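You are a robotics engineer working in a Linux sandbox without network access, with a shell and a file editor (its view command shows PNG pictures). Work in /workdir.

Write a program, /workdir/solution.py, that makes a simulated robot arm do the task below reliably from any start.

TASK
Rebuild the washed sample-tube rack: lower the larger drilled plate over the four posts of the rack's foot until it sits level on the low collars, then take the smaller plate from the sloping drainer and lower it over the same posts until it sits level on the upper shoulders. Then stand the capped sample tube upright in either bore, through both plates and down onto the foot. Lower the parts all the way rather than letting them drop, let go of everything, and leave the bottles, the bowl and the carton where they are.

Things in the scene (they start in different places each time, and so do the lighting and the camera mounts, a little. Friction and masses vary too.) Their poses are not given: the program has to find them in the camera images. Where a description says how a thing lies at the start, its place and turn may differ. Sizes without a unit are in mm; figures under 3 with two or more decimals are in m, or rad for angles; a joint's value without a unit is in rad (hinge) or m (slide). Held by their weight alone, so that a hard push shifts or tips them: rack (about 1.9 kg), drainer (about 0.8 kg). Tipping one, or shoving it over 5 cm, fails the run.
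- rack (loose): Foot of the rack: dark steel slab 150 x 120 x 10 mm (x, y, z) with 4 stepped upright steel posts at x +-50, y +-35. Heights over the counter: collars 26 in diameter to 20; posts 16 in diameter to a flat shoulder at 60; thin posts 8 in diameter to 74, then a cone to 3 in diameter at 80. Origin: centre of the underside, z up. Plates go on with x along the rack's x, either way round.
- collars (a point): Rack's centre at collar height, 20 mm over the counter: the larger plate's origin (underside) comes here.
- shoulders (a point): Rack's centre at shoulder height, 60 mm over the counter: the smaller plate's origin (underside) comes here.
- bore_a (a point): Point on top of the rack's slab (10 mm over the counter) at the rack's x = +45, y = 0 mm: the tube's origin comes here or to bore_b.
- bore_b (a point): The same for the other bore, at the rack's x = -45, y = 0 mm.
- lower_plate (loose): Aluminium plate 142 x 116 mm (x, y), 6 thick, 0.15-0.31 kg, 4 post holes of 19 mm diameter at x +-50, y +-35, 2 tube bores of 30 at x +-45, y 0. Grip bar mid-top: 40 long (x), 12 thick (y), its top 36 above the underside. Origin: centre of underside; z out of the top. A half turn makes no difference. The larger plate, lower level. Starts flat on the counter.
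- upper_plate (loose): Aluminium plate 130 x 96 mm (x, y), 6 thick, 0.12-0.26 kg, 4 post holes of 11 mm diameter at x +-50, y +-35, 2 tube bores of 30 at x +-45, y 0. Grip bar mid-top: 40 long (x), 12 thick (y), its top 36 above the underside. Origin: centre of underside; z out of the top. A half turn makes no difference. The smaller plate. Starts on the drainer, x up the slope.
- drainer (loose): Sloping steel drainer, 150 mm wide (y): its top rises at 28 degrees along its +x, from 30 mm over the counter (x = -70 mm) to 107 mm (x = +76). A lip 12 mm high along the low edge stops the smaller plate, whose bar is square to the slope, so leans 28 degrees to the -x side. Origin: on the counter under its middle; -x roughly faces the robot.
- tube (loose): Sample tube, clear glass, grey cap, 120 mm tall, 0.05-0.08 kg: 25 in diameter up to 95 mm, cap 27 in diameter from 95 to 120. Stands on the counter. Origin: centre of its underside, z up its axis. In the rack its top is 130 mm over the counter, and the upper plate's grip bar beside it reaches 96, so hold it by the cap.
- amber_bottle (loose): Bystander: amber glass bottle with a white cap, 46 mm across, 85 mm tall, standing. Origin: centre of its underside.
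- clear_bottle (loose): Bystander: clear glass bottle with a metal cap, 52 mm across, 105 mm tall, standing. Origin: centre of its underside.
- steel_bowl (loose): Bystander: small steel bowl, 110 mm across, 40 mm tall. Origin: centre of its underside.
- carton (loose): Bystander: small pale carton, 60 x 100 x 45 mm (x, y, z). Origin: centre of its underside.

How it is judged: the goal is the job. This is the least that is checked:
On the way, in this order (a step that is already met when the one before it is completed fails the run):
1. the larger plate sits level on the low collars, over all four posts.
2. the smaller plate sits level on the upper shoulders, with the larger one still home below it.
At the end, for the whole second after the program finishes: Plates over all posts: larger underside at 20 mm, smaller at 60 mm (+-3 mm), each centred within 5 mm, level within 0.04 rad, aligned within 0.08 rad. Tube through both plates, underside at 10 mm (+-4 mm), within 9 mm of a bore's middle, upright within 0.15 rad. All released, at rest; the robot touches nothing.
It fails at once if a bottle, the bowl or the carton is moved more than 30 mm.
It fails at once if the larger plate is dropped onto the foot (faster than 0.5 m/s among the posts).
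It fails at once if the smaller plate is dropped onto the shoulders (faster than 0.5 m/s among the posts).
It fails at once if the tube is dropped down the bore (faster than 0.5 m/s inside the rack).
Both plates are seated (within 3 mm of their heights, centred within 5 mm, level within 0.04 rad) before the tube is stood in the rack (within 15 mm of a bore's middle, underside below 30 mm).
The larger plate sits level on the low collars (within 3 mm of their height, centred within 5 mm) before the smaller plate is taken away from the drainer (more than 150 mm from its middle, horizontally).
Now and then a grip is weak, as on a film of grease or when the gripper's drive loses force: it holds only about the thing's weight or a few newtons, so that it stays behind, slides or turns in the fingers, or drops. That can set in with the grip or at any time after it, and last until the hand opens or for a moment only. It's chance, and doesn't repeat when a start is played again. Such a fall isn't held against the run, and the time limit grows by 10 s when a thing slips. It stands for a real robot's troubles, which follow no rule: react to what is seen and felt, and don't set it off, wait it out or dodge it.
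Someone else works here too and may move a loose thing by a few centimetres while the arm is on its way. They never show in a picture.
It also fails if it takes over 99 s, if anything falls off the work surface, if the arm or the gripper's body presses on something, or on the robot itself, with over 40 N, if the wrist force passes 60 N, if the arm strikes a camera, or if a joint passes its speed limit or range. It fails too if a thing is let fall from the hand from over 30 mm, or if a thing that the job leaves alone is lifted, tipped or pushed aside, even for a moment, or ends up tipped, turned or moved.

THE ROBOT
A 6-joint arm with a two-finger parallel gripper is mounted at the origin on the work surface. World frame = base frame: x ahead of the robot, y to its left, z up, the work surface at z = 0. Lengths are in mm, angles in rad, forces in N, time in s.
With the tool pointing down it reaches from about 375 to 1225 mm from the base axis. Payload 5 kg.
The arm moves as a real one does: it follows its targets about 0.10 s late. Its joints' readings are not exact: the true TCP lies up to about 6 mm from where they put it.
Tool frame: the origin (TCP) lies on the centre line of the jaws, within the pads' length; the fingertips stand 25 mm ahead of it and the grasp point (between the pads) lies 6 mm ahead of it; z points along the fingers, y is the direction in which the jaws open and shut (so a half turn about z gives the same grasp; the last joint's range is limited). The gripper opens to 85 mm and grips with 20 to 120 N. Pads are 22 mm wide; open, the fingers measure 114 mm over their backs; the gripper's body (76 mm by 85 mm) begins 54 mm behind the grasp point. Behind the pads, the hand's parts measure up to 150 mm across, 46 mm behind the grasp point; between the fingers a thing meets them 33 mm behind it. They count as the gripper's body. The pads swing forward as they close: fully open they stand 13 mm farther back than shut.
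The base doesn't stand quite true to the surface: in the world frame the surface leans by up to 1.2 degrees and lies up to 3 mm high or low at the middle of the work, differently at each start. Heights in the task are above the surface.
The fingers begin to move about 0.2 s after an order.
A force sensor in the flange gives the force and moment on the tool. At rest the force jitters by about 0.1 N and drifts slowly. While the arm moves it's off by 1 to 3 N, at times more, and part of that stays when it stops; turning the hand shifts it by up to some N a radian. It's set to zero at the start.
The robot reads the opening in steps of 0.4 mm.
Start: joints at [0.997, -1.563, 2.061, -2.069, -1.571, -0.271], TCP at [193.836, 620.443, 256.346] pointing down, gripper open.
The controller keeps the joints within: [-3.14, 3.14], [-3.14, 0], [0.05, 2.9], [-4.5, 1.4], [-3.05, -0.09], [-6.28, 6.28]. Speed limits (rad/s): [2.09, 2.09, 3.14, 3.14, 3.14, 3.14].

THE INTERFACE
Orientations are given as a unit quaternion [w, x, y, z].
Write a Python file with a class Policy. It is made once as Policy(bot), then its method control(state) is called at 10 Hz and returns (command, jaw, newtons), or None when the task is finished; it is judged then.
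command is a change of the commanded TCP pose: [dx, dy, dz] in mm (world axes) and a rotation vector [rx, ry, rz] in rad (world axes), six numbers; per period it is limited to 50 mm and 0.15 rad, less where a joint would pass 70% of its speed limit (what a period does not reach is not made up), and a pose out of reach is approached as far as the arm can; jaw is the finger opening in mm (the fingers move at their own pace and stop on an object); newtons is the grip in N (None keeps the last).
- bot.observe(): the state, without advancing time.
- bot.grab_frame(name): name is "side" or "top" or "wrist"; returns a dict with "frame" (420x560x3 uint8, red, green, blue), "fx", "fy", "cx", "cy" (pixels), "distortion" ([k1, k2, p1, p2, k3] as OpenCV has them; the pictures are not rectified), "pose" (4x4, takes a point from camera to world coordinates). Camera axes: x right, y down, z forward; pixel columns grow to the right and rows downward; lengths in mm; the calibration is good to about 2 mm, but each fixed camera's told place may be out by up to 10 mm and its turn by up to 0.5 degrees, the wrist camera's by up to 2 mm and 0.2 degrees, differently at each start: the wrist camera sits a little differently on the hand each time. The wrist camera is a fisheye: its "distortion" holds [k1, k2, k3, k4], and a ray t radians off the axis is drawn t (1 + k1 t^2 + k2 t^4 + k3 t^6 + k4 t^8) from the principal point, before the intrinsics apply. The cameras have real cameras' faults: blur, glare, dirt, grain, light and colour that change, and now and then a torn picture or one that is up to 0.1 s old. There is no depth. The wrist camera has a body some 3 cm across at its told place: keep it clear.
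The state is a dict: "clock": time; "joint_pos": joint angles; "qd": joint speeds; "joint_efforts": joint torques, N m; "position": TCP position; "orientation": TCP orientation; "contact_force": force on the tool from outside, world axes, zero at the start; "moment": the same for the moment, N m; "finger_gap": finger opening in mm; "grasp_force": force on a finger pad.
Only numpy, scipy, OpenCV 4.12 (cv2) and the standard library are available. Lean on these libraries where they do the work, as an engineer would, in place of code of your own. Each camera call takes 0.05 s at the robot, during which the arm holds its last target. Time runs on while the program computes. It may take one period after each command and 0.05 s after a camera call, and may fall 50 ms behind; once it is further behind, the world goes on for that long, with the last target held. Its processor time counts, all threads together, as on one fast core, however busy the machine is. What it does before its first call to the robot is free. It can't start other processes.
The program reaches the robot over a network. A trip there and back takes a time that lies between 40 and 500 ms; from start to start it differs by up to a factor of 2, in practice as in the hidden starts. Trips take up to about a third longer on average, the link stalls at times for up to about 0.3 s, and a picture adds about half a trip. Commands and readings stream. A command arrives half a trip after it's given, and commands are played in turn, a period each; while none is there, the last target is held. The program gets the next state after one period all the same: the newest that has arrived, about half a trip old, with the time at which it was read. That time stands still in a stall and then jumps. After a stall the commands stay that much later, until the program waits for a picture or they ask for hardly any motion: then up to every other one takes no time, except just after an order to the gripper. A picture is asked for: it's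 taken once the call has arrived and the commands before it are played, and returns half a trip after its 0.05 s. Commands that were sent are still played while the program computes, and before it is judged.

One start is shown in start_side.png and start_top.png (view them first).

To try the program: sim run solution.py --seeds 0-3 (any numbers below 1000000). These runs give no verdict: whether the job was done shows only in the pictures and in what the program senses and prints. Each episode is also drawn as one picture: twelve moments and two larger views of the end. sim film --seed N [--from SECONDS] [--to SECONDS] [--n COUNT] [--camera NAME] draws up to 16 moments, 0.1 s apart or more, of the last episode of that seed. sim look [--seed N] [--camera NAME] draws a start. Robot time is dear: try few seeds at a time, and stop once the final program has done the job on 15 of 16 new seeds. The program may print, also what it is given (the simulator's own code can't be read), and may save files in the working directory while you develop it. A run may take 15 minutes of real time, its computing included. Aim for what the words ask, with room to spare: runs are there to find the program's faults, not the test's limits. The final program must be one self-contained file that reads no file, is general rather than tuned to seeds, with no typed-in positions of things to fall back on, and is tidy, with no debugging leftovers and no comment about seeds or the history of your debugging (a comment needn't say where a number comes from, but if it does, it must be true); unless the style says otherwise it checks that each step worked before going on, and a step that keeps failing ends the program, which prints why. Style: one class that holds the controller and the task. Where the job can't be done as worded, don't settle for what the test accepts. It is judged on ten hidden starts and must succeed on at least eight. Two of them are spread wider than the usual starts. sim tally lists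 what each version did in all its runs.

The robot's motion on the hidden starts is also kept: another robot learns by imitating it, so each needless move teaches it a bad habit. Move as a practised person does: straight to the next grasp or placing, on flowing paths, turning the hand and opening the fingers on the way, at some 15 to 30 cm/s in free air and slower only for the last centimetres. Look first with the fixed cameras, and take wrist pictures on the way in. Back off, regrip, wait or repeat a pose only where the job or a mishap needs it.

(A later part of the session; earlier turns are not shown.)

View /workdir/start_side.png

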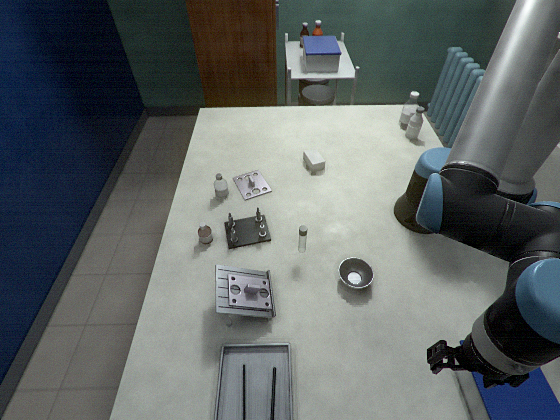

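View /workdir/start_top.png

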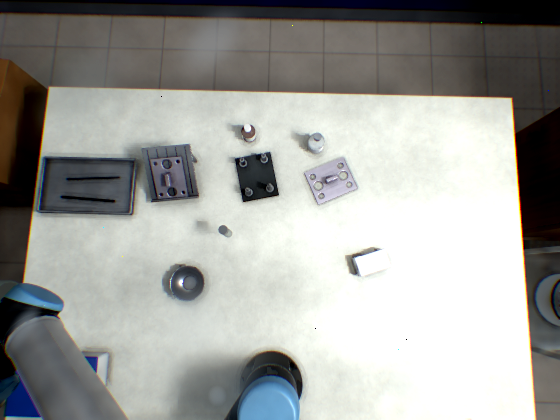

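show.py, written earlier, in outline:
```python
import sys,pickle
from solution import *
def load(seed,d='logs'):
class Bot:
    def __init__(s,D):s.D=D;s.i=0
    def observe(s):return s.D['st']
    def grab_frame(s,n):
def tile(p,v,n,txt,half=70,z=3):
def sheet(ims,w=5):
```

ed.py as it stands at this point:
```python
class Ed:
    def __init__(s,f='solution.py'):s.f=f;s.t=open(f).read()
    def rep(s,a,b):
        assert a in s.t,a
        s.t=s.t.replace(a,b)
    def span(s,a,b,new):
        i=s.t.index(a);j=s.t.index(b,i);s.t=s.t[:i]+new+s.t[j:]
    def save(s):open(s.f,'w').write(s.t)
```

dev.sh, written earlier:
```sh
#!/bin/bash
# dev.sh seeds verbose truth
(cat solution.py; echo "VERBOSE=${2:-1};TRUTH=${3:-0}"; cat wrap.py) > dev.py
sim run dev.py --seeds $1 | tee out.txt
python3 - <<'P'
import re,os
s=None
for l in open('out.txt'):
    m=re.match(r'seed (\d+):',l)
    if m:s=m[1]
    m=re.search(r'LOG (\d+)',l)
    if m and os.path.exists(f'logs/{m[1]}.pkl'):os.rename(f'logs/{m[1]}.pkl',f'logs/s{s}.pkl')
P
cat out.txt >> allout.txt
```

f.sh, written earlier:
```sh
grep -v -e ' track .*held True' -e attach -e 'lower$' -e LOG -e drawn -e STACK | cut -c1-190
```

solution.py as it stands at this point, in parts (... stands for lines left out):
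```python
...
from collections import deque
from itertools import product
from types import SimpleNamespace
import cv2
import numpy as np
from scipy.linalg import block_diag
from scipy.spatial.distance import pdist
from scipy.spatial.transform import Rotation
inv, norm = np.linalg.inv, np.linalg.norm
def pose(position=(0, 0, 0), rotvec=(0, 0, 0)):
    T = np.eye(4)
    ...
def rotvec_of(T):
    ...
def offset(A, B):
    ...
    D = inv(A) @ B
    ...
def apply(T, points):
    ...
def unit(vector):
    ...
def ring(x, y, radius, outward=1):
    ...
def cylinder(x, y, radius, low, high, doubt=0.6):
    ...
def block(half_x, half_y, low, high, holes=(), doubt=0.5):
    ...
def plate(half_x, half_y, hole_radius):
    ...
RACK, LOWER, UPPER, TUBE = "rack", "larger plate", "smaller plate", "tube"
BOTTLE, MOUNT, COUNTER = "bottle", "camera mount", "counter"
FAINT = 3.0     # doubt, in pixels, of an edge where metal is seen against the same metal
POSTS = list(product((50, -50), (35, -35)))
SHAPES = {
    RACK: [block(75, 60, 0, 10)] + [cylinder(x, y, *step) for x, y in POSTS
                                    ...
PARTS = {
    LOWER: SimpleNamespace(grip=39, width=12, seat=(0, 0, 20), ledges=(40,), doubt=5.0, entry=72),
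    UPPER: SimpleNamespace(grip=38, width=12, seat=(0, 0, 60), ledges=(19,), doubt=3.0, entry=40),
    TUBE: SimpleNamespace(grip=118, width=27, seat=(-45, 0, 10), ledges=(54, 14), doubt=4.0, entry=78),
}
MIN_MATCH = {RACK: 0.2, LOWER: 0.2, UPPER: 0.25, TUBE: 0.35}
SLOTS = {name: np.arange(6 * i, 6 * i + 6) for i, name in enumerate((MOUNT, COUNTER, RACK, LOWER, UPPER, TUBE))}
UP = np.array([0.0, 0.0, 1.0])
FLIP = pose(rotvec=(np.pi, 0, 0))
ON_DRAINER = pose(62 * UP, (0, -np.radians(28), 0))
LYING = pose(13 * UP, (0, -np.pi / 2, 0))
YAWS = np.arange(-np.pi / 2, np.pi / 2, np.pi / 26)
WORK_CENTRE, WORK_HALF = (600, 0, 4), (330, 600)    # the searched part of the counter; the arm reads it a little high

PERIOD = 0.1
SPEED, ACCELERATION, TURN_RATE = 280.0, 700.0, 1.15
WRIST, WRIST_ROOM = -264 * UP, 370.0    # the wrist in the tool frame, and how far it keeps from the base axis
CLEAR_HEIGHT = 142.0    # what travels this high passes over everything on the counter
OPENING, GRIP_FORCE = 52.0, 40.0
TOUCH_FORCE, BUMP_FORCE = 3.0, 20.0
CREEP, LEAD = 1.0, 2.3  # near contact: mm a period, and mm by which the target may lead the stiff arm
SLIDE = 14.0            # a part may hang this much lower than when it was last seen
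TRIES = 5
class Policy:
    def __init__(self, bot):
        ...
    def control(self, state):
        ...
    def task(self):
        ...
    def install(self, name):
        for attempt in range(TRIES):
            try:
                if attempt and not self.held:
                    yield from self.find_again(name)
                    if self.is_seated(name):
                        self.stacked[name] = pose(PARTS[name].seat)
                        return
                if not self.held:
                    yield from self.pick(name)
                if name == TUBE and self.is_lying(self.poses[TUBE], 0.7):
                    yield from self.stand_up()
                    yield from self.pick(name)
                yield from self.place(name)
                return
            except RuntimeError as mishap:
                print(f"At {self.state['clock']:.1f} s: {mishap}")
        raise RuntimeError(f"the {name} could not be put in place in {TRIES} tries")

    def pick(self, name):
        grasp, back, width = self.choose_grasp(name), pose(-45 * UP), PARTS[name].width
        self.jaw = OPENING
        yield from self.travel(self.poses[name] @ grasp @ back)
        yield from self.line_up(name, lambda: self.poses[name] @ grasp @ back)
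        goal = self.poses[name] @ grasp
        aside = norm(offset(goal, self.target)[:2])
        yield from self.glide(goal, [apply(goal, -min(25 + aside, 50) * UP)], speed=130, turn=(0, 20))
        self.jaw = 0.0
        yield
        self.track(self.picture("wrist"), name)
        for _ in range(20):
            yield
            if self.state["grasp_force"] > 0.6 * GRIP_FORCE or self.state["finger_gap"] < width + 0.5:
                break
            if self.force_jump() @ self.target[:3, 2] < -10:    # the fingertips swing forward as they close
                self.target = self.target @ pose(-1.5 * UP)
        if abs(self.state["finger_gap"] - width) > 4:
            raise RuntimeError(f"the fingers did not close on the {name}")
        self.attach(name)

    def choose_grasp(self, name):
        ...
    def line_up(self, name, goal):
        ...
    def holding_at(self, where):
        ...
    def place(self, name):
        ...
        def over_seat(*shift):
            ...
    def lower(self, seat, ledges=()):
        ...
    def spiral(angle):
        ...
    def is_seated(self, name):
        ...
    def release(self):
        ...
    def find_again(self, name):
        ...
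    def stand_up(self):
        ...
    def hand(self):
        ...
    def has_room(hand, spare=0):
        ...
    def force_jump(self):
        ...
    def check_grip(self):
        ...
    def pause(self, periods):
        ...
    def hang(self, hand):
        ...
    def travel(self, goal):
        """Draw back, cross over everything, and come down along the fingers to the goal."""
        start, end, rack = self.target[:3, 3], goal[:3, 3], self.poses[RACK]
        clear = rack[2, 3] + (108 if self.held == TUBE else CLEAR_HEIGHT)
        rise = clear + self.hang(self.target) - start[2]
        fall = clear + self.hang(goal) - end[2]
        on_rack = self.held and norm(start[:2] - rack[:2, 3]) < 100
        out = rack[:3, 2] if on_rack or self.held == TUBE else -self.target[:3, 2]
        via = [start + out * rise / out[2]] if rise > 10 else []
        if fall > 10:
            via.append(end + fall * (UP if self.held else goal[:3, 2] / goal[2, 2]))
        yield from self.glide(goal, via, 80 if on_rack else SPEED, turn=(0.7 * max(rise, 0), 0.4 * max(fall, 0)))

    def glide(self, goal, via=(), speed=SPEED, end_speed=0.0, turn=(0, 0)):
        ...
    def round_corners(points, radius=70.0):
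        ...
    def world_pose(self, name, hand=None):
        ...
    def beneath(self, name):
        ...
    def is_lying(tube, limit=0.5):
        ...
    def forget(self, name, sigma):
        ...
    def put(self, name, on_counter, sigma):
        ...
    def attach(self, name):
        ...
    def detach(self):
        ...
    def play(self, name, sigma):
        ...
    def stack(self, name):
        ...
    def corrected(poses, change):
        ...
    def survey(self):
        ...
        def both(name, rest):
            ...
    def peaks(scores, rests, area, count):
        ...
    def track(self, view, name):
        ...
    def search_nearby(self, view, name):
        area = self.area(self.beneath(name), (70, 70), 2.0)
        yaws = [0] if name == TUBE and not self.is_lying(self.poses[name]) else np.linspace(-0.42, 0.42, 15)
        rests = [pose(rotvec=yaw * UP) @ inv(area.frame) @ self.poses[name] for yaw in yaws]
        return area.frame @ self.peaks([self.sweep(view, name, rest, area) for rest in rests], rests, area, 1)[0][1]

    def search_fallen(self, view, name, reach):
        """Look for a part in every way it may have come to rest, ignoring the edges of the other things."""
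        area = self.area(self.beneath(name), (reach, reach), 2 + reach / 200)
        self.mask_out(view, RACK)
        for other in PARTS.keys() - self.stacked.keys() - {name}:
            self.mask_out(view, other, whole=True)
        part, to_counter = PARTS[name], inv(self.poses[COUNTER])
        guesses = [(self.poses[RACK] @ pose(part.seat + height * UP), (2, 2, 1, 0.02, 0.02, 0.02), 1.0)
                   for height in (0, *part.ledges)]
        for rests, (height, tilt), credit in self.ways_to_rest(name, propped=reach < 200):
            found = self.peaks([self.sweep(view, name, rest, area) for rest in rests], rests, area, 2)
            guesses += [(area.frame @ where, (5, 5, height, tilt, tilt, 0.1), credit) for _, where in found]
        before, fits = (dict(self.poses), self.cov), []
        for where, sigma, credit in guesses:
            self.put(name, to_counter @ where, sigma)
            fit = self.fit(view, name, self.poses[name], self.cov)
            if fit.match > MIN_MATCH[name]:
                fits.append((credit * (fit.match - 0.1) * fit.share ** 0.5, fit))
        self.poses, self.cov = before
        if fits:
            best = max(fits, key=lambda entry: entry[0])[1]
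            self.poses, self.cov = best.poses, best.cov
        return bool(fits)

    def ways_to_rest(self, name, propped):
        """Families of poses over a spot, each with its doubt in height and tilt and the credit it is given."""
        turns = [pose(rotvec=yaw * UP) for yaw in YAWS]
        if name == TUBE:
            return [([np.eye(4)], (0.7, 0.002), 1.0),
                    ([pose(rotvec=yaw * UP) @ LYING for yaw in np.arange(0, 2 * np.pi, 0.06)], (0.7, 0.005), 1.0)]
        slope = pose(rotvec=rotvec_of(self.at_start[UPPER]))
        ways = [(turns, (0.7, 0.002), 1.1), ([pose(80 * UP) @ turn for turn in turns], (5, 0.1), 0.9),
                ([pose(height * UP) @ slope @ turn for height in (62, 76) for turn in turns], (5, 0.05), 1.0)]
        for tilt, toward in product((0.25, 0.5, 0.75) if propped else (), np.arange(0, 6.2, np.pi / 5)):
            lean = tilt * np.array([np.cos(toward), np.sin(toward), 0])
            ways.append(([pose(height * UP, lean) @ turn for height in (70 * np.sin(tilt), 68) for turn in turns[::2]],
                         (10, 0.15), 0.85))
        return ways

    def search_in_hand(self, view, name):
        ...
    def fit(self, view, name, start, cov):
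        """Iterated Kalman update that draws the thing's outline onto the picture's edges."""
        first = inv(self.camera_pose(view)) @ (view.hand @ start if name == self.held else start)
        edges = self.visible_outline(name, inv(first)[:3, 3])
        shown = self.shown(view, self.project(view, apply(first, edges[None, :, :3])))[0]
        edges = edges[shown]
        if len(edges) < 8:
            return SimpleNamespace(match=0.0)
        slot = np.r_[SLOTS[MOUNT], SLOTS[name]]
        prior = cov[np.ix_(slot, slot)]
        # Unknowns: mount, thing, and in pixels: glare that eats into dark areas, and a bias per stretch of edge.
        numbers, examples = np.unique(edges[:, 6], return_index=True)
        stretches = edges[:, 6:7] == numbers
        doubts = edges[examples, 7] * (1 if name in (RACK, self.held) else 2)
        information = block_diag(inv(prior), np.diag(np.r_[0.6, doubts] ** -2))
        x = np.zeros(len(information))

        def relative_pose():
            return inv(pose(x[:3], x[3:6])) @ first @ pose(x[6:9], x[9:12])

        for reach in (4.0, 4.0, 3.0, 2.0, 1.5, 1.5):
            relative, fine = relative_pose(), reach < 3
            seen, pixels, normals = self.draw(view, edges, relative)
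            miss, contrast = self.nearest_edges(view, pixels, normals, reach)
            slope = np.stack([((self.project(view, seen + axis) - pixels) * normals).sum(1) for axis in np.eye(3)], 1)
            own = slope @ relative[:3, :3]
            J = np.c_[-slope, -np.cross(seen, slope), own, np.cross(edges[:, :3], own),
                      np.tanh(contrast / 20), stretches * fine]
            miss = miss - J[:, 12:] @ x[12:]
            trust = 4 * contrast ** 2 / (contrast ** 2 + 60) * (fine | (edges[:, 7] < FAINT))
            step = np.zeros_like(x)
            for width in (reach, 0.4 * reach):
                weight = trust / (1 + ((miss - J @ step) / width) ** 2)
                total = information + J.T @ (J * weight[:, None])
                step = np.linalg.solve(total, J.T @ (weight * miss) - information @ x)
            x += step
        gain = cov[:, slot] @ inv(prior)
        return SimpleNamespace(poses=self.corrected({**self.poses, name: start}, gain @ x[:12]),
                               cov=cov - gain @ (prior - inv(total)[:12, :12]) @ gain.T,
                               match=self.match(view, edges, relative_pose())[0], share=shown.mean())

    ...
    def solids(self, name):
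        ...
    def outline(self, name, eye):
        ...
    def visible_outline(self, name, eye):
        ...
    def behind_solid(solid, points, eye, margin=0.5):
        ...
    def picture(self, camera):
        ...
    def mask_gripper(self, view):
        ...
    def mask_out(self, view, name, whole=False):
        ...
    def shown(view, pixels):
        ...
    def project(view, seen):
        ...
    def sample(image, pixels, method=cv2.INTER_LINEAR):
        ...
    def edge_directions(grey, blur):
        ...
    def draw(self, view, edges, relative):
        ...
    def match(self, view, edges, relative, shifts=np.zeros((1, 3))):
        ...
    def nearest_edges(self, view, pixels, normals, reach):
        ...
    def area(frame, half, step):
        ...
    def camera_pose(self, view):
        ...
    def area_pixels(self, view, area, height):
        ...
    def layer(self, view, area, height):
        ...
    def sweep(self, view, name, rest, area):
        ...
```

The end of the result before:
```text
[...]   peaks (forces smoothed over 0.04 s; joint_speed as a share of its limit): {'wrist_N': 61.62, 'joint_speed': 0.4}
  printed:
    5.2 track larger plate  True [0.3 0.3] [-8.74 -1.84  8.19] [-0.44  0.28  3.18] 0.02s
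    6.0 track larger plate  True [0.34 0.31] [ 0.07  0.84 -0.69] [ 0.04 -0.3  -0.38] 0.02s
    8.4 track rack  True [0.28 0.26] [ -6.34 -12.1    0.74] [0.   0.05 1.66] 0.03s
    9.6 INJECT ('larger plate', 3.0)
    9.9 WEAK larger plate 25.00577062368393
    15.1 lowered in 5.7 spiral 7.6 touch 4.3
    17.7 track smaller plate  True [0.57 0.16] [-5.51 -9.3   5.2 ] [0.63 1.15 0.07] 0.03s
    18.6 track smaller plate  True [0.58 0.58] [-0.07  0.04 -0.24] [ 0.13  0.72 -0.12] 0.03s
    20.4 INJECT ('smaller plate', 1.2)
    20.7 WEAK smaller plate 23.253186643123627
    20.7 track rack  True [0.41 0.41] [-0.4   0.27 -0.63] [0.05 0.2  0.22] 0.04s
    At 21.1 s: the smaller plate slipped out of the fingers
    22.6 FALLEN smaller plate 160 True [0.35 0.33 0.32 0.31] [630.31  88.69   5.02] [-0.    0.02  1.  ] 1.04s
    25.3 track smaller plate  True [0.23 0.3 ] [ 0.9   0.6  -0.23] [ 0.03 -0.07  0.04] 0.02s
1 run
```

```bash
cd /workdir; cp logs/s20.pkl logs/s1020.pkl; cp logs/s21.pkl logs/s1021.pkl; cat > sh2.py <<'E'
from show import *
ims=[]
for a in sys.argv[1:]:
    s,t0,t1=a.split(':');D=load(s);b=Bot(D);p=Policy(b)
    for op,i,n,sn in D['ops']:
        if op not in('track','fallen') or not float(t0)<=sn['state']['clock']<=float(t1):continue
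        p.__dict__.update(sn);b.i=i;v=p.picture('wrist');r=do(p,op,v,n);n=n[0] if op=='fallen' else n
        print(s,round(sn['state']['clock'],1),op,n,r,p.poses[n][:3,3],p.poses[n][:3,2])
        ims.append(tile(p,v,n,f"{s} {sn['state']['clock']:.1f} {op} {n}",80,2.5))
sheet(ims[:15])
E
python3 sh2.py 21:8:9 21:15:16 21:22:26 20:35:44
```

View /workdir/m.png

```text
21 8.4 track larger plate True [ 2.87 -0.03 42.11] [ 0.01  0.   -1.  ]
21 8.4 track rack True [639.93 -34.72  12.4 ] [-0.    0.01  1.  ]
21 15.1 track larger plate True [ 1.55  0.19 56.36] [-0.01  0.   -1.  ]
21 22.6 fallen smaller plate True [630.31  88.69   5.02] [-0.    0.02  1.  ]
21 25.3 track smaller plate True [631.36  88.98   4.79] [-0.01  0.02  1.  ]
20 35.1 fallen smaller plate True [363.83 221.89  53.84] [ 0.3  -0.14  0.94]
20 37.4 track smaller plate True [362.64 222.4   52.76] [ 0.21 -0.01  0.98]
20 38.2 track smaller plate True [362.65 222.32  53.2 ] [ 0.21 -0.01  0.98]
20 40.4 fallen smaller plate True [364.48 224.14  27.24] [-0.38  0.03  0.93]
20 42.8 track smaller plate True [365.26 223.28  26.92] [-0.37  0.02  0.93]
20 43.7 track smaller plate True [365.51 223.07  26.04] [-0.36 -0.    0.93]
```

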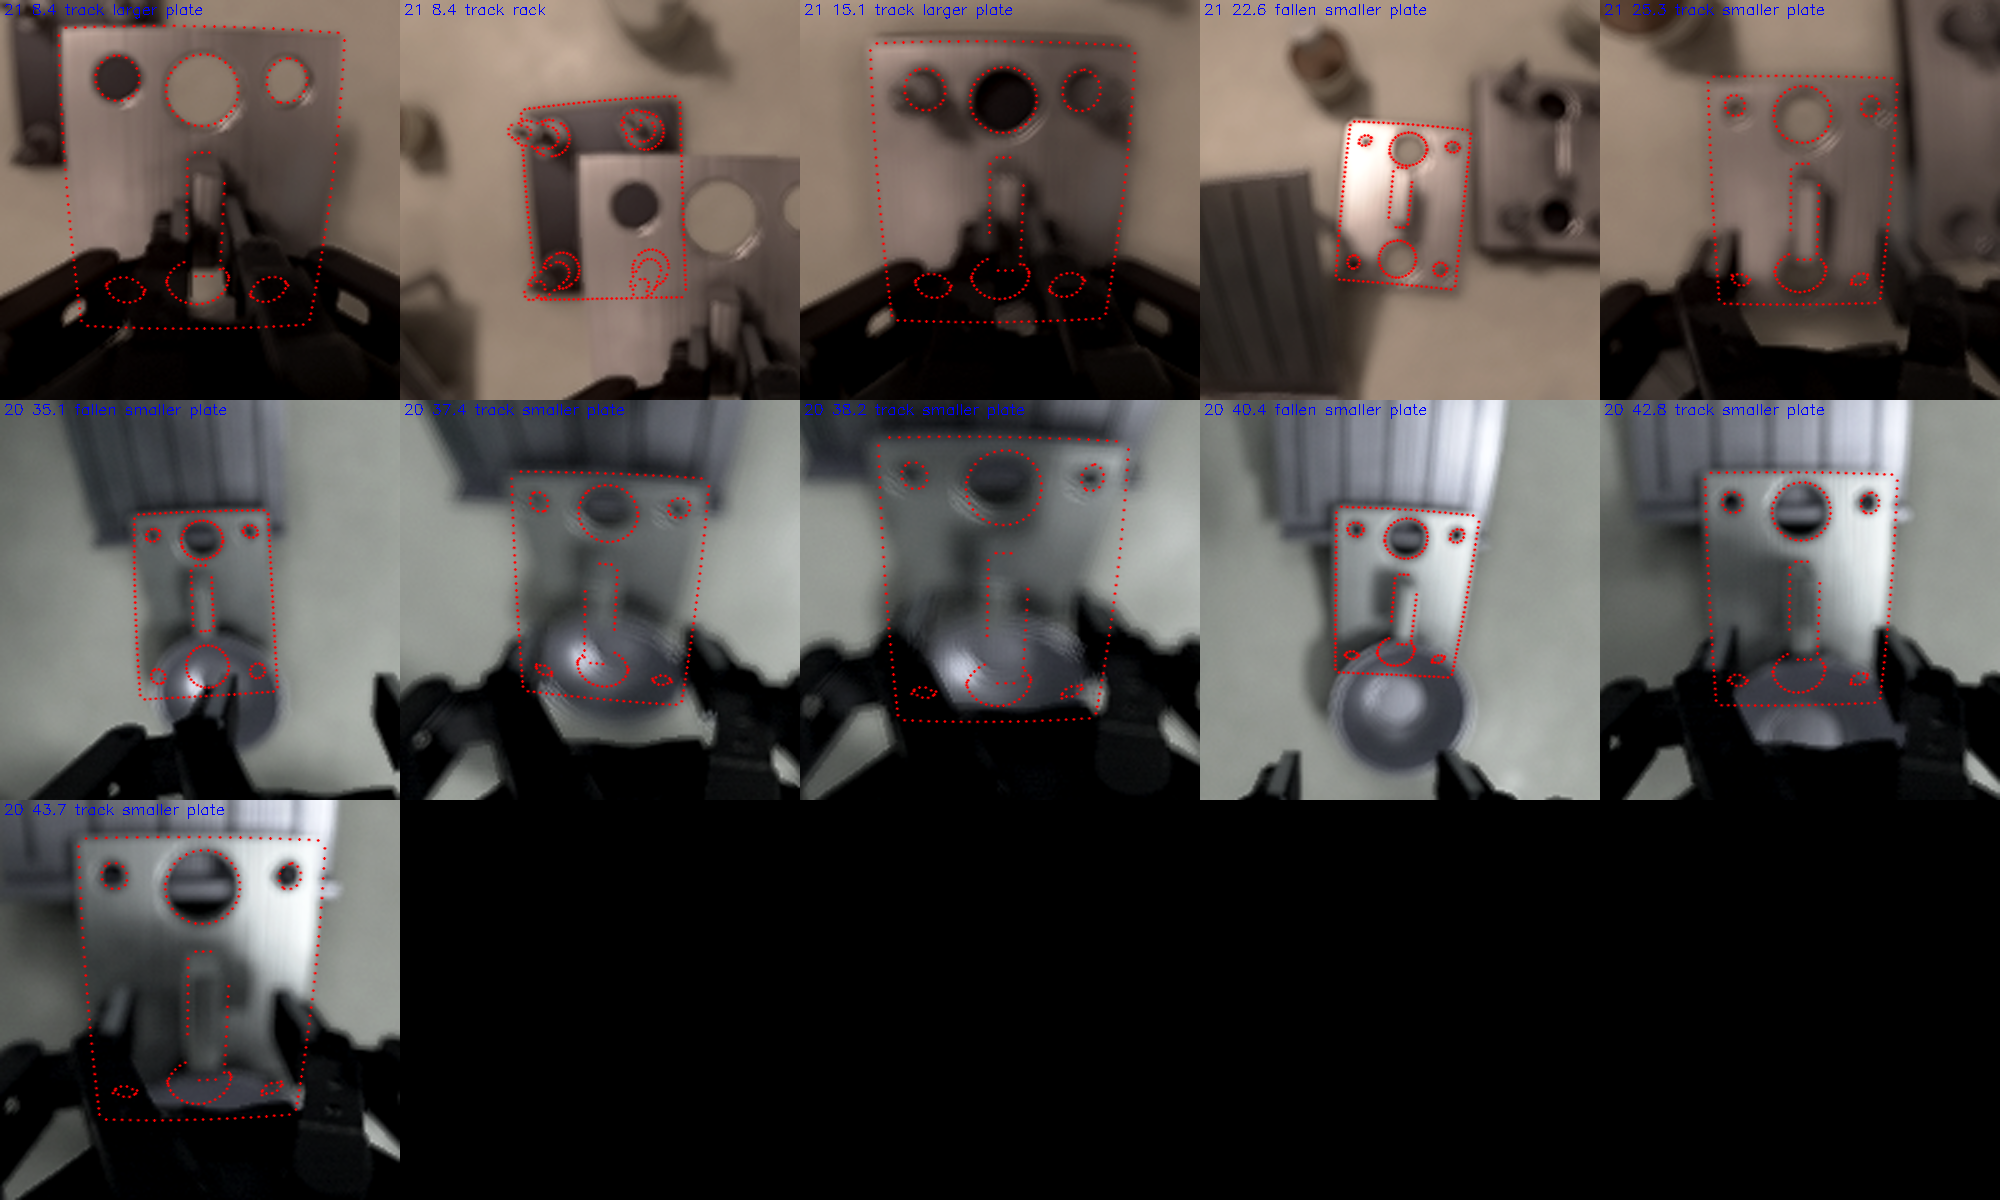

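```bash
cd /workdir; python3 - <<'E'
from ed import Ed
e=Ed()
e.rep("out = rack[:3, 2] if on_rack or self.held == TUBE else","out = rack[:3, 2] if self.held else")
e.rep("        clear = rack[2, 3] + (108 if self.held == TUBE else CLEAR_HEIGHT)","        short_hop = self.held == TUBE and not self.is_lying(self.world_pose(TUBE))    # only the rack is in the way\n        clear = rack[2, 3] + (108 if short_hop else CLEAR_HEIGHT)")
e.rep("on_rack = self.held and norm(start[:2] - rack[:2, 3]) < 100","on_rack = self.held and norm(start[:2] - rack[:2, 3]) < 90")
e.rep('''                    yield from self.pick(name)
                if name == TUBE and''','''                    # A fallen part may lie close to other things: the hand is kept narrow for it.
                    yield from self.pick(name, PARTS[name].width + 18 if attempt else OPENING)
                if name == TUBE and''')
e.rep("def pick(self, name):","def pick(self, name, opening=OPENING):")
e.rep("        goal = self.poses[name] @ grasp\n","        goal, self.jaw = self.poses[name] @ grasp, opening\n")
e.rep("match=self.match(view, edges, relative_pose())[0], share=shown.mean())","match=self.match(view, edges[distinct], relative_pose())[0], share=shown.mean())")
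e.rep("(fine | (edges[:, 7] < FAINT))","(fine | distinct)")
e.rep("        stretches = edges[:, 6:7] == numbers","        stretches, distinct = edges[:, 6:7] == numbers, edges[:, 7] < FAINT")
e.save()
E
./dev.sh 22-23 1 0 "(TUBE,0.55)" | sh f.sh | grep -v 'track.*plate'
```

```text
seed 22: ran (43.73 s, 1.54 s of it while the program computed)
  peaks (forces smoothed over 0.04 s; joint_speed as a share of its limit): {'wrist_N': 31.73, 'joint_speed': 0.37}
  printed:
    8.8 track rack  True [0.51 0.5 ] [5.67 2.24 1.67] [ 0.21 -0.16 -2.95] 0.04s
    15.1 lowered in 5.3 spiral 2.2 touch -3.7
    20.3 track rack  True [0.49 0.52] [-0.61  0.62 -0.15] [ 0.06 -0.06 -0.19] 0.04s
    24.5 lowered in 3.2 spiral 0 touch 0.0
    26.2 track tube  True [0.57 0.58] [ 4.93  4.65 -0.14] [-0.14  0.02 -3.95] 0.02s
    27.1 track tube  True [0.56 0.56] [ 0.12  0.06 -0.56] [-0.03 -0.04 -3.29] 0.02s
    28.1 INJECT ('tube', 0.55)
    28.4 WEAK tube 0.0
    At 28.8 s: the tube slipped out of the fingers
    30.2 FALLEN tube 160 False [0.29 0.26 0.21 0.17] [481.86   9.96 108.59] [-0.  0.  1.] 0.10s
    31.4 FALLEN tube 400 False [0.25 0.21 0.2  0.16] [481.86   9.96 108.59] [-0.  0.  1.] 0.16s
    32.7 FALLEN tube 160 False [0.29 0.23 0.22 0.15] [481.86   9.96 108.59] [-0.  0.  1.] 0.10s
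    At 32.7 s: cannot find the tube
    33.3 FALLEN tube 160 False [0.32 0.28 0.2  0.15] [481.86   9.96 108.59] [-0.  0.  1.] 0.09s
    34.5 FALLEN tube 400 False [0.29 0.21 0.2  0.15] [481.86   9.96 108.59] [-0.  0.  1.] 0.16s
    35.8 FALLEN tube 160 False [0.24 0.23 0.21 0.16] [481.86   9.96 108.59] [-0.  0.  1.] 0.10s
    At 35.8 s: cannot find the tube
    36.5 FALLEN tube 160 False [0.32 0.27 0.22 0.15] [481.86   9.96 108.59] [-0.  0.  1.] 0.10s
    37.7 FALLEN tube 400 False [0.28 0.22 0.21 0.16] [481.86   9.96 108.59] [-0.  0.  1.] 0.17s
    39.0 FALLEN tube 160 False [0.29 0.22 0.22 0.2 ] [481.86   9.96 108.59] [-0.  0.  1.] 0.10s
    At 39.0 s: cannot find the tube
    39.6 FALLEN tube 160 False [0.32 0.28 0.21 0.15] [481.86   9.96 108.59] [-0.  0.  1.] 0.10s
    40.9 FALLEN tube 400 False [0.29 0.21 0.21 0.16] [481.86   9.96 108.59] [-0.  0.  1.] 0.16s
    42.2 FALLEN tube 160 False [0.27 0.22 0.21 0.19] [481.86   9.96 108.59] [-0.  0.  1.] 0.10s
    At 42.2 s: cannot find the tube
    Stopped: the tube could not be put in place in 5 tries
seed 23: ran (59.42 s, 2.54 s of it while the program computed)
  peaks (forces smoothed over 0.04 s; joint_speed as a share of its limit): {'wrist_N': 23.47, 'joint_speed': 0.45}; upsets: ['lower_plate was moved 27 mm at 2.4 s']
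  printed:
    7.4 track rack  True [0.53 0.51] [-0.77  9.3   4.32] [-0.63 -0.3   2.47] 0.04s
    12.5 lowered in 4.1 spiral 0 touch 2.8
    16.4 WEAK smaller plate 11.980901062488556
    At 16.6 s: the smaller plate slipped out of the fingers
    18.0 FALLEN smaller plate 160 True [0.62 0.62 0.62 0.62] [ 650.97 -283.23   75.56] [-0.5   0.01  0.87] 1.18s
    23.4 track rack  True [0.49 0.5 ] [-0.3  -0.49 -0.76] [ 0.07  0.1  -0.1 ] 0.04s
    27.7 lowered in 3.3 spiral 0 touch 1.9
    29.7 track tube  True [0.58 0.57] [ 1.57  3.59 -0.15] [ 0.    0.02 -3.25] 0.02s
    30.6 track tube  True [0.56 0.56] [ 0.13 -0.24 -0.74] [-0.04  0.02 -3.15] 0.02s
    31.6 INJECT ('tube', 0.55)
    31.9 WEAK tube 21.123388409614563
    At 32.3 s: the tube slipped out of the fingers
    33.9 FALLEN tube 160 False [0.34 0.21 0.18 0.11] [505.94   5.84 116.35] [-0.    0.01  1.  ] 0.12s
    35.2 FALLEN tube 400 True [0.46 0.22 0.21 0.15] [ 575.41 -200.09   24.23] [-0.01 -1.    0.01] 0.16s
    37.0 FALLEN tube 160 True [0.4  0.37 0.17 0.03] [ 692.75 -248.45   25.49] [ 1.   -0.1   0.01] 0.11s
    39.6 track tube  False [0.21 0.02] [ 0.  0. -0.] [-0.  0. -0.] 0.03s
    40.1 track tube  False [0.21 0.03] [ 0.  0. -0.] [-0.  0. -0.] 0.02s
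    40.4 track tube  False [0.22 0.02] [ 0.  0. -0.] [-0.  0. -0.] 0.02s
    At 40.4 s: cannot make out the tube
    42.7 FALLEN tube 160 False [0.29 0.28 0.27 0.15] [ 692.75 -248.45   25.49] [ 1.   -0.1   0.01] 0.11s
    44.0 FALLEN tube 400 False [0.26 0.23 0.18 0.16] [ 692.75 -248.45   25.49] [ 1.   -0.1   0.01] 0.17s
    45.3 FALLEN tube 160 True [0.36 0.3  0.25 0.14] [ 614.71 -298.79   25.87] [ 0.99 -0.14  0.01] 0.11s
    47.3 track tube  False [ 0.12 -0.01] [0. 0. 0.] [ 0.  0. -0.] 0.03s
    47.5 track tube  False [ 0.16 -0.03] [0. 0. 0.] [ 0.  0. -0.] 0.02s
    47.8 track tube  False [ 0.18 -0.03] [0. 0. 0.] [ 0.  0. -0.] 0.03s
    At 47.8 s: cannot make out the tube
    50.1 FALLEN tube 160 True [0.39 0.39 0.39 0.17] [ 594.36 -324.62   26.27] [ 1.   -0.08  0.01] 0.12s
    52.3 track tube  False [ 0.09 -0.09] [-0. -0.  0.] [ 0. -0.  0.] 0.02s
    52.6 track tube  False [ 0.1  -0.09] [-0. -0.  0.] [ 0. -0.  0.] 0.03s
    52.9 track tube  False [ 0.09 -0.09] [-0. -0.  0.] [ 0. -0.  0.] 0.03s
    At 52.9 s: cannot make out the tube
    55.1 FALLEN tube 160 True [0.38 0.38 0.27 0.24] [ 597.26 -293.67   26.26] [1.   0.02 0.01] 0.11s
    57.3 track tube  False [ 0.12 -0.05] [ 0.  0. -0.] [-0.  0. -0.] 0.02s
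    57.6 track tube  False [ 0.1  -0.06] [ 0.  0. -0.] [-0.  0. -0.] 0.02s
    57.9 track tube  False [ 0.11 -0.06] [ 0.  0. -0.] [-0.  0. -0.] 0.02s
    At 57.9 s: cannot make out the tube
    Stopped: the tube could not be put in place in 5 tries
2 run
```

```bash
cd /workdir; cp logs/s22.pkl logs/s1022.pkl; cp logs/s23.pkl logs/s1023.pkl; cat > tf.py <<'E'
from show import *
ims=[]
for s in (22,23):
    D=load(s)
    for op,i,n,sn in [o for o in D['ops'] if o[0]=='fallen'][:3]:
        ims.append(cv2.resize(D['frames'][i][1]['frame'][40:340,100:480,::-1],None,fx=1.7,fy=1.7,interpolation=cv2.INTER_CUBIC))
sheet(ims,3)
E
python3 tf.py; sim film --seed 23 --from 31.5 --to 45 --n 8 --camera top
```

View /workdir/m.png

```text
picture: /workdir/pics/part_1_23.png
```

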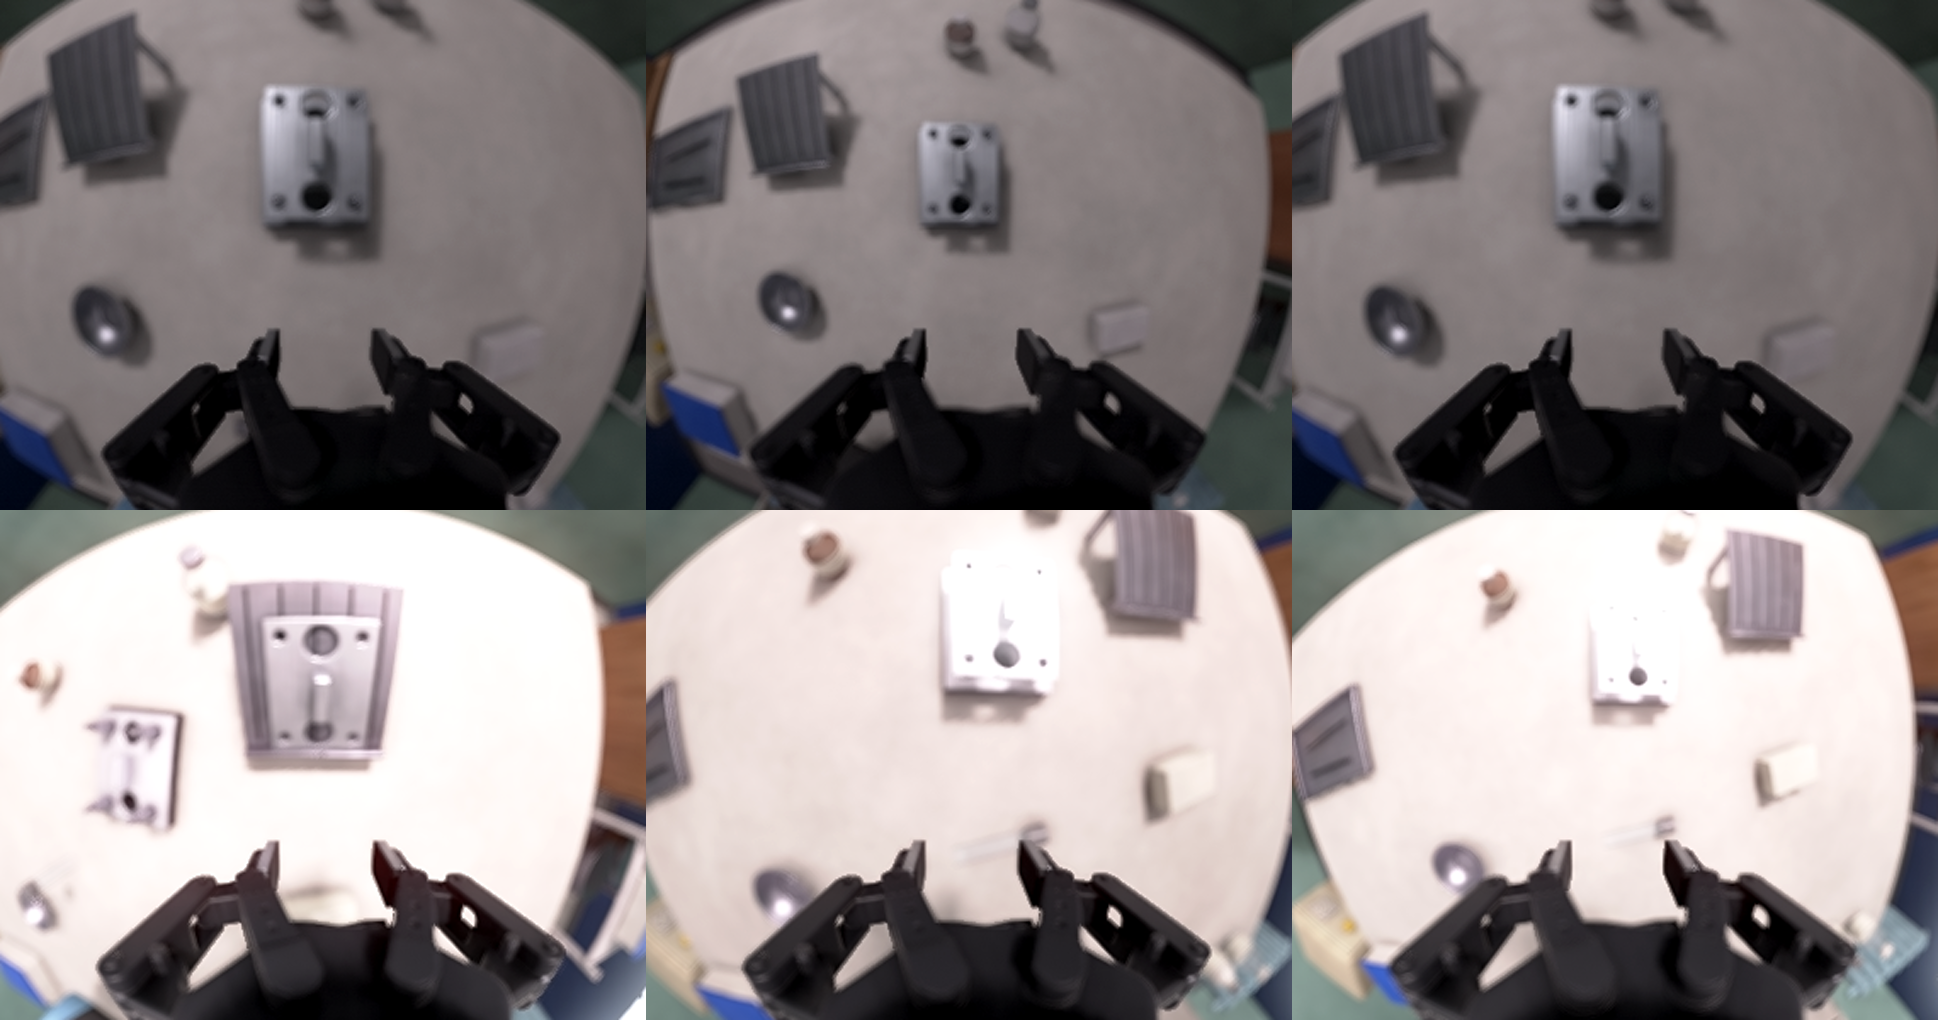

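```bash
cd /workdir; python3 - <<'E'
from ed import Ed
e=Ed()
e.rep('''        gain = cov[:, slot] @ inv(prior)
''','''        gain = cov[:, slot] @ inv(prior)
        match = self.match(view, edges[distinct], relative_pose())[0]
        if name == TUBE:    # any two parallel edges pass for the glass, so the cap has to agree by itself
            match = min(match, self.match(view, edges[edges[:, 6] < 100], relative_pose())[0])
''')
e.rep('''gain.T,
                               match=self.match(view, edges[distinct], relative_pose())[0], share''','''gain.T, match=match, share''')
e.rep("for rest in rests], rests, area, 2)","for rest in rests], rests, area,\n                               10 if name == TUBE else 2)")
e.rep('''        self.jaw = OPENING
        yield from self.travel(''','''        if not self.has_room(self.poses[name] @ grasp, -70):
            raise RuntimeError(f"the {name} lies too near the robot's base")
        self.jaw = OPENING
        yield from self.travel(''')
e.save()
E
python3 sh2.py 1023:33:38 1023:42:46 1022:30:33 1020:56:57
```

View /workdir/m.png

```text
1023 33.9 fallen tube False [505.94   5.84 116.35] [-0.    0.01  1.  ]
1023 35.2 fallen tube True [ 575.41 -200.09   24.23] [-0.01 -1.    0.01]
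1023 37.0 fallen tube False [ 575.41 -200.09   24.23] [-0.01 -1.    0.01]
1023 42.7 fallen tube False [ 692.75 -248.45   25.49] [ 1.   -0.1   0.01]
1023 44.0 fallen tube False [ 692.75 -248.45   25.49] [ 1.   -0.1   0.01]
1023 45.3 fallen tube False [ 692.75 -248.45   25.49] [ 1.   -0.1   0.01]
1022 30.2 fallen tube False [481.86   9.96 108.59] [-0.  0.  1.]
1022 31.4 fallen tube False [481.86   9.96 108.59] [-0.  0.  1.]
1022 32.7 fallen tube False [481.86   9.96 108.59] [-0.  0.  1.]
1020 56.2 fallen tube True [ 473.1  -131.73    7.97] [-0.01  0.01  1.  ]
```

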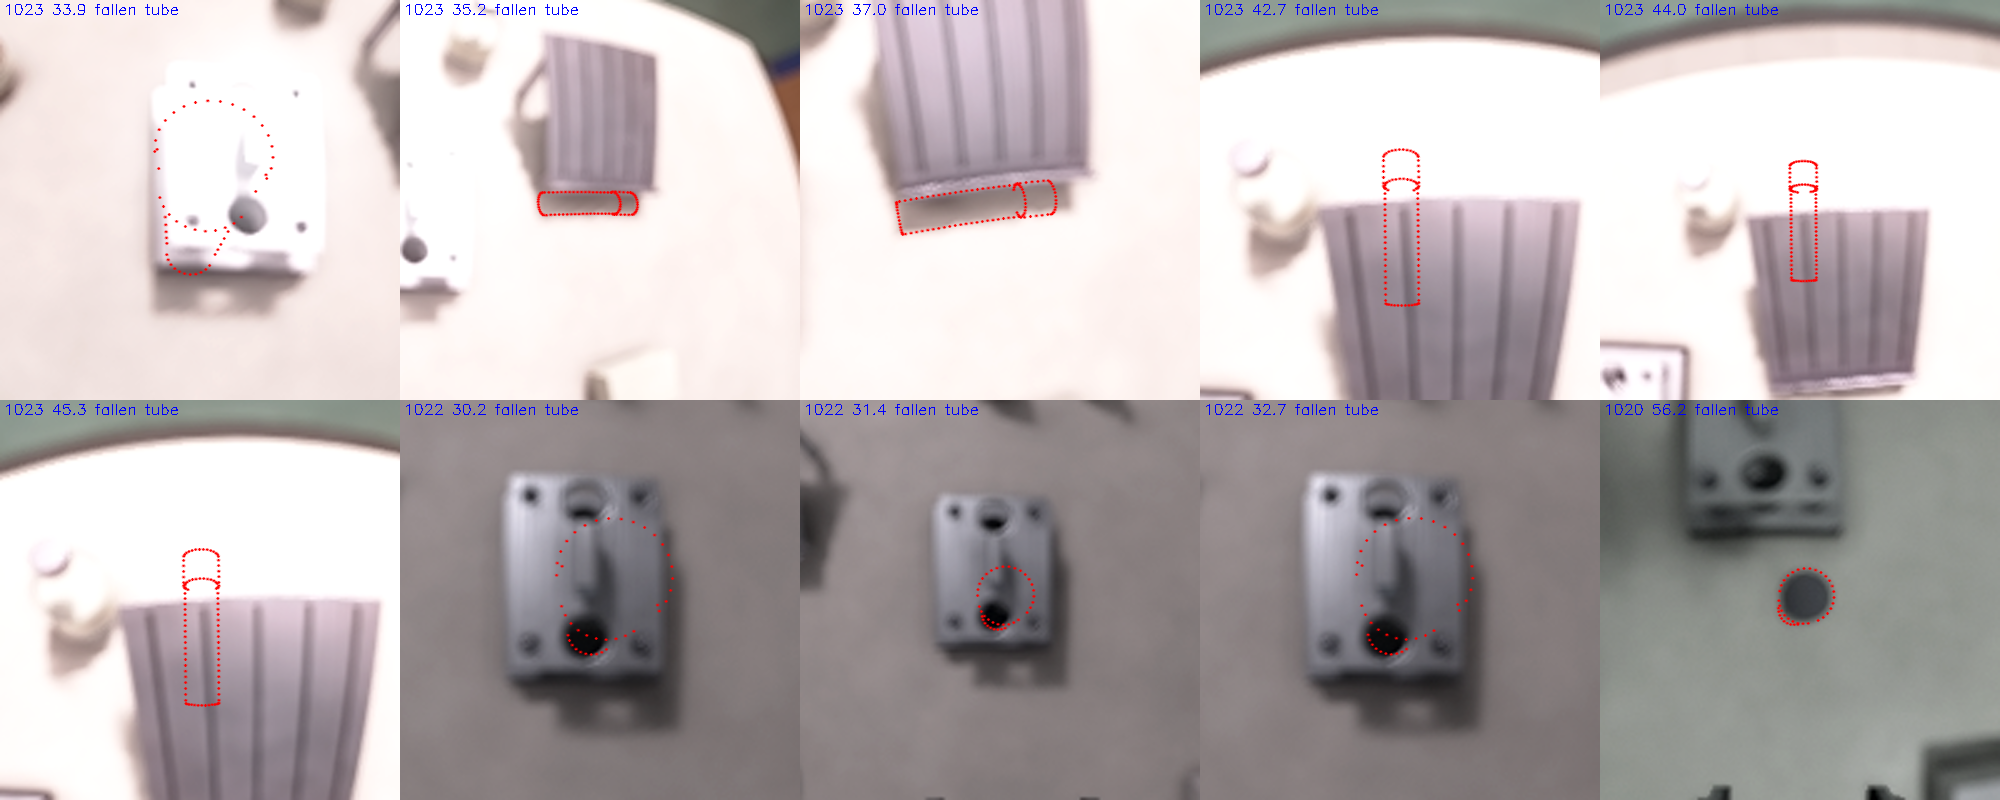

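```bash
cd /workdir; python3 - <<'E'
from ed import Ed
e=Ed()
e.span("            found = self.peaks([self.sweep(view, name, rest, area) for rest in rests], rests, area,\n","        before, fits",'''            hint = self.cap_hint(view, area, apply(rests[0], CAP)[2]) if name == TUBE else 0
            found = self.peaks([self.sweep(view, name, rest, area) + hint for rest in rests], rests, area, 2)
            guesses += [(area.frame @ where, (5, 5, height, tilt, tilt, 0.1), credit)
                        for score, where in found if score > 0]
''')
e.rep('''    def ways_to_rest''','''    def cap_hint(self, view, area, height):
        """A penalty for the cells of an area that are not, like the tube's cap, darker than all around them."""
        grey = cv2.GaussianBlur(self.sample(view.grey, self.area_pixels(view, area, height)), (0, 0), 4 / area.step)
        radius = int(30 / area.step)
        around = cv2.circle(np.zeros((2 * radius + 1,) * 2, np.uint8), (radius, radius), radius, 1)
        return -np.float32(grey > 0.93 * cv2.erode(grey, around))[area.inner]

    def ways_to_rest''')
e.rep("LYING = pose(13 * UP, (0, -np.pi / 2, 0))","CAP = 107 * UP\nLYING = pose(13 * UP, (0, -np.pi / 2, 0)) @ pose(-CAP)")
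e.save()
E
cat >> sh2.py <<'E'
E
sed -i 's/^from show import \*/from show import *\n_f=Policy.fit\ndef f(s,*a):\n    r=_f(s,*a);print(round(r.match,2),end=" ");return r\nPolicy.fit=f/' sh2.py; python3 sh2.py 1023:33:36 1022:30:32 1020:56:57
```

```text
0.02 0.05 0.03 0.28 0.25 0.08 0.06 1023 33.9 fallen tube False [505.94   5.84 116.35] [-0.    0.01  1.  ]
-0.01 -0.0 0.0 0.22 0.1 0.11 0.05 1023 35.2 fallen tube False [505.94   5.84 116.35] [-0.    0.01  1.  ]
0.29 0.13 0.17 0.09 0.33 0.23 0.0 1022 30.2 fallen tube False [481.86   9.96 108.59] [-0.  0.  1.]
0.0 0.25 0.0 0.21 0.16 0.06 0.22 1022 31.4 fallen tube False [481.86   9.96 108.59] [-0.  0.  1.]
0.08 0.03 0.2 0.62 0.18 0.15 0.0 1020 56.2 fallen tube True [ 473.1  -131.73    7.97] [-0.01  0.01  1.  ]
```

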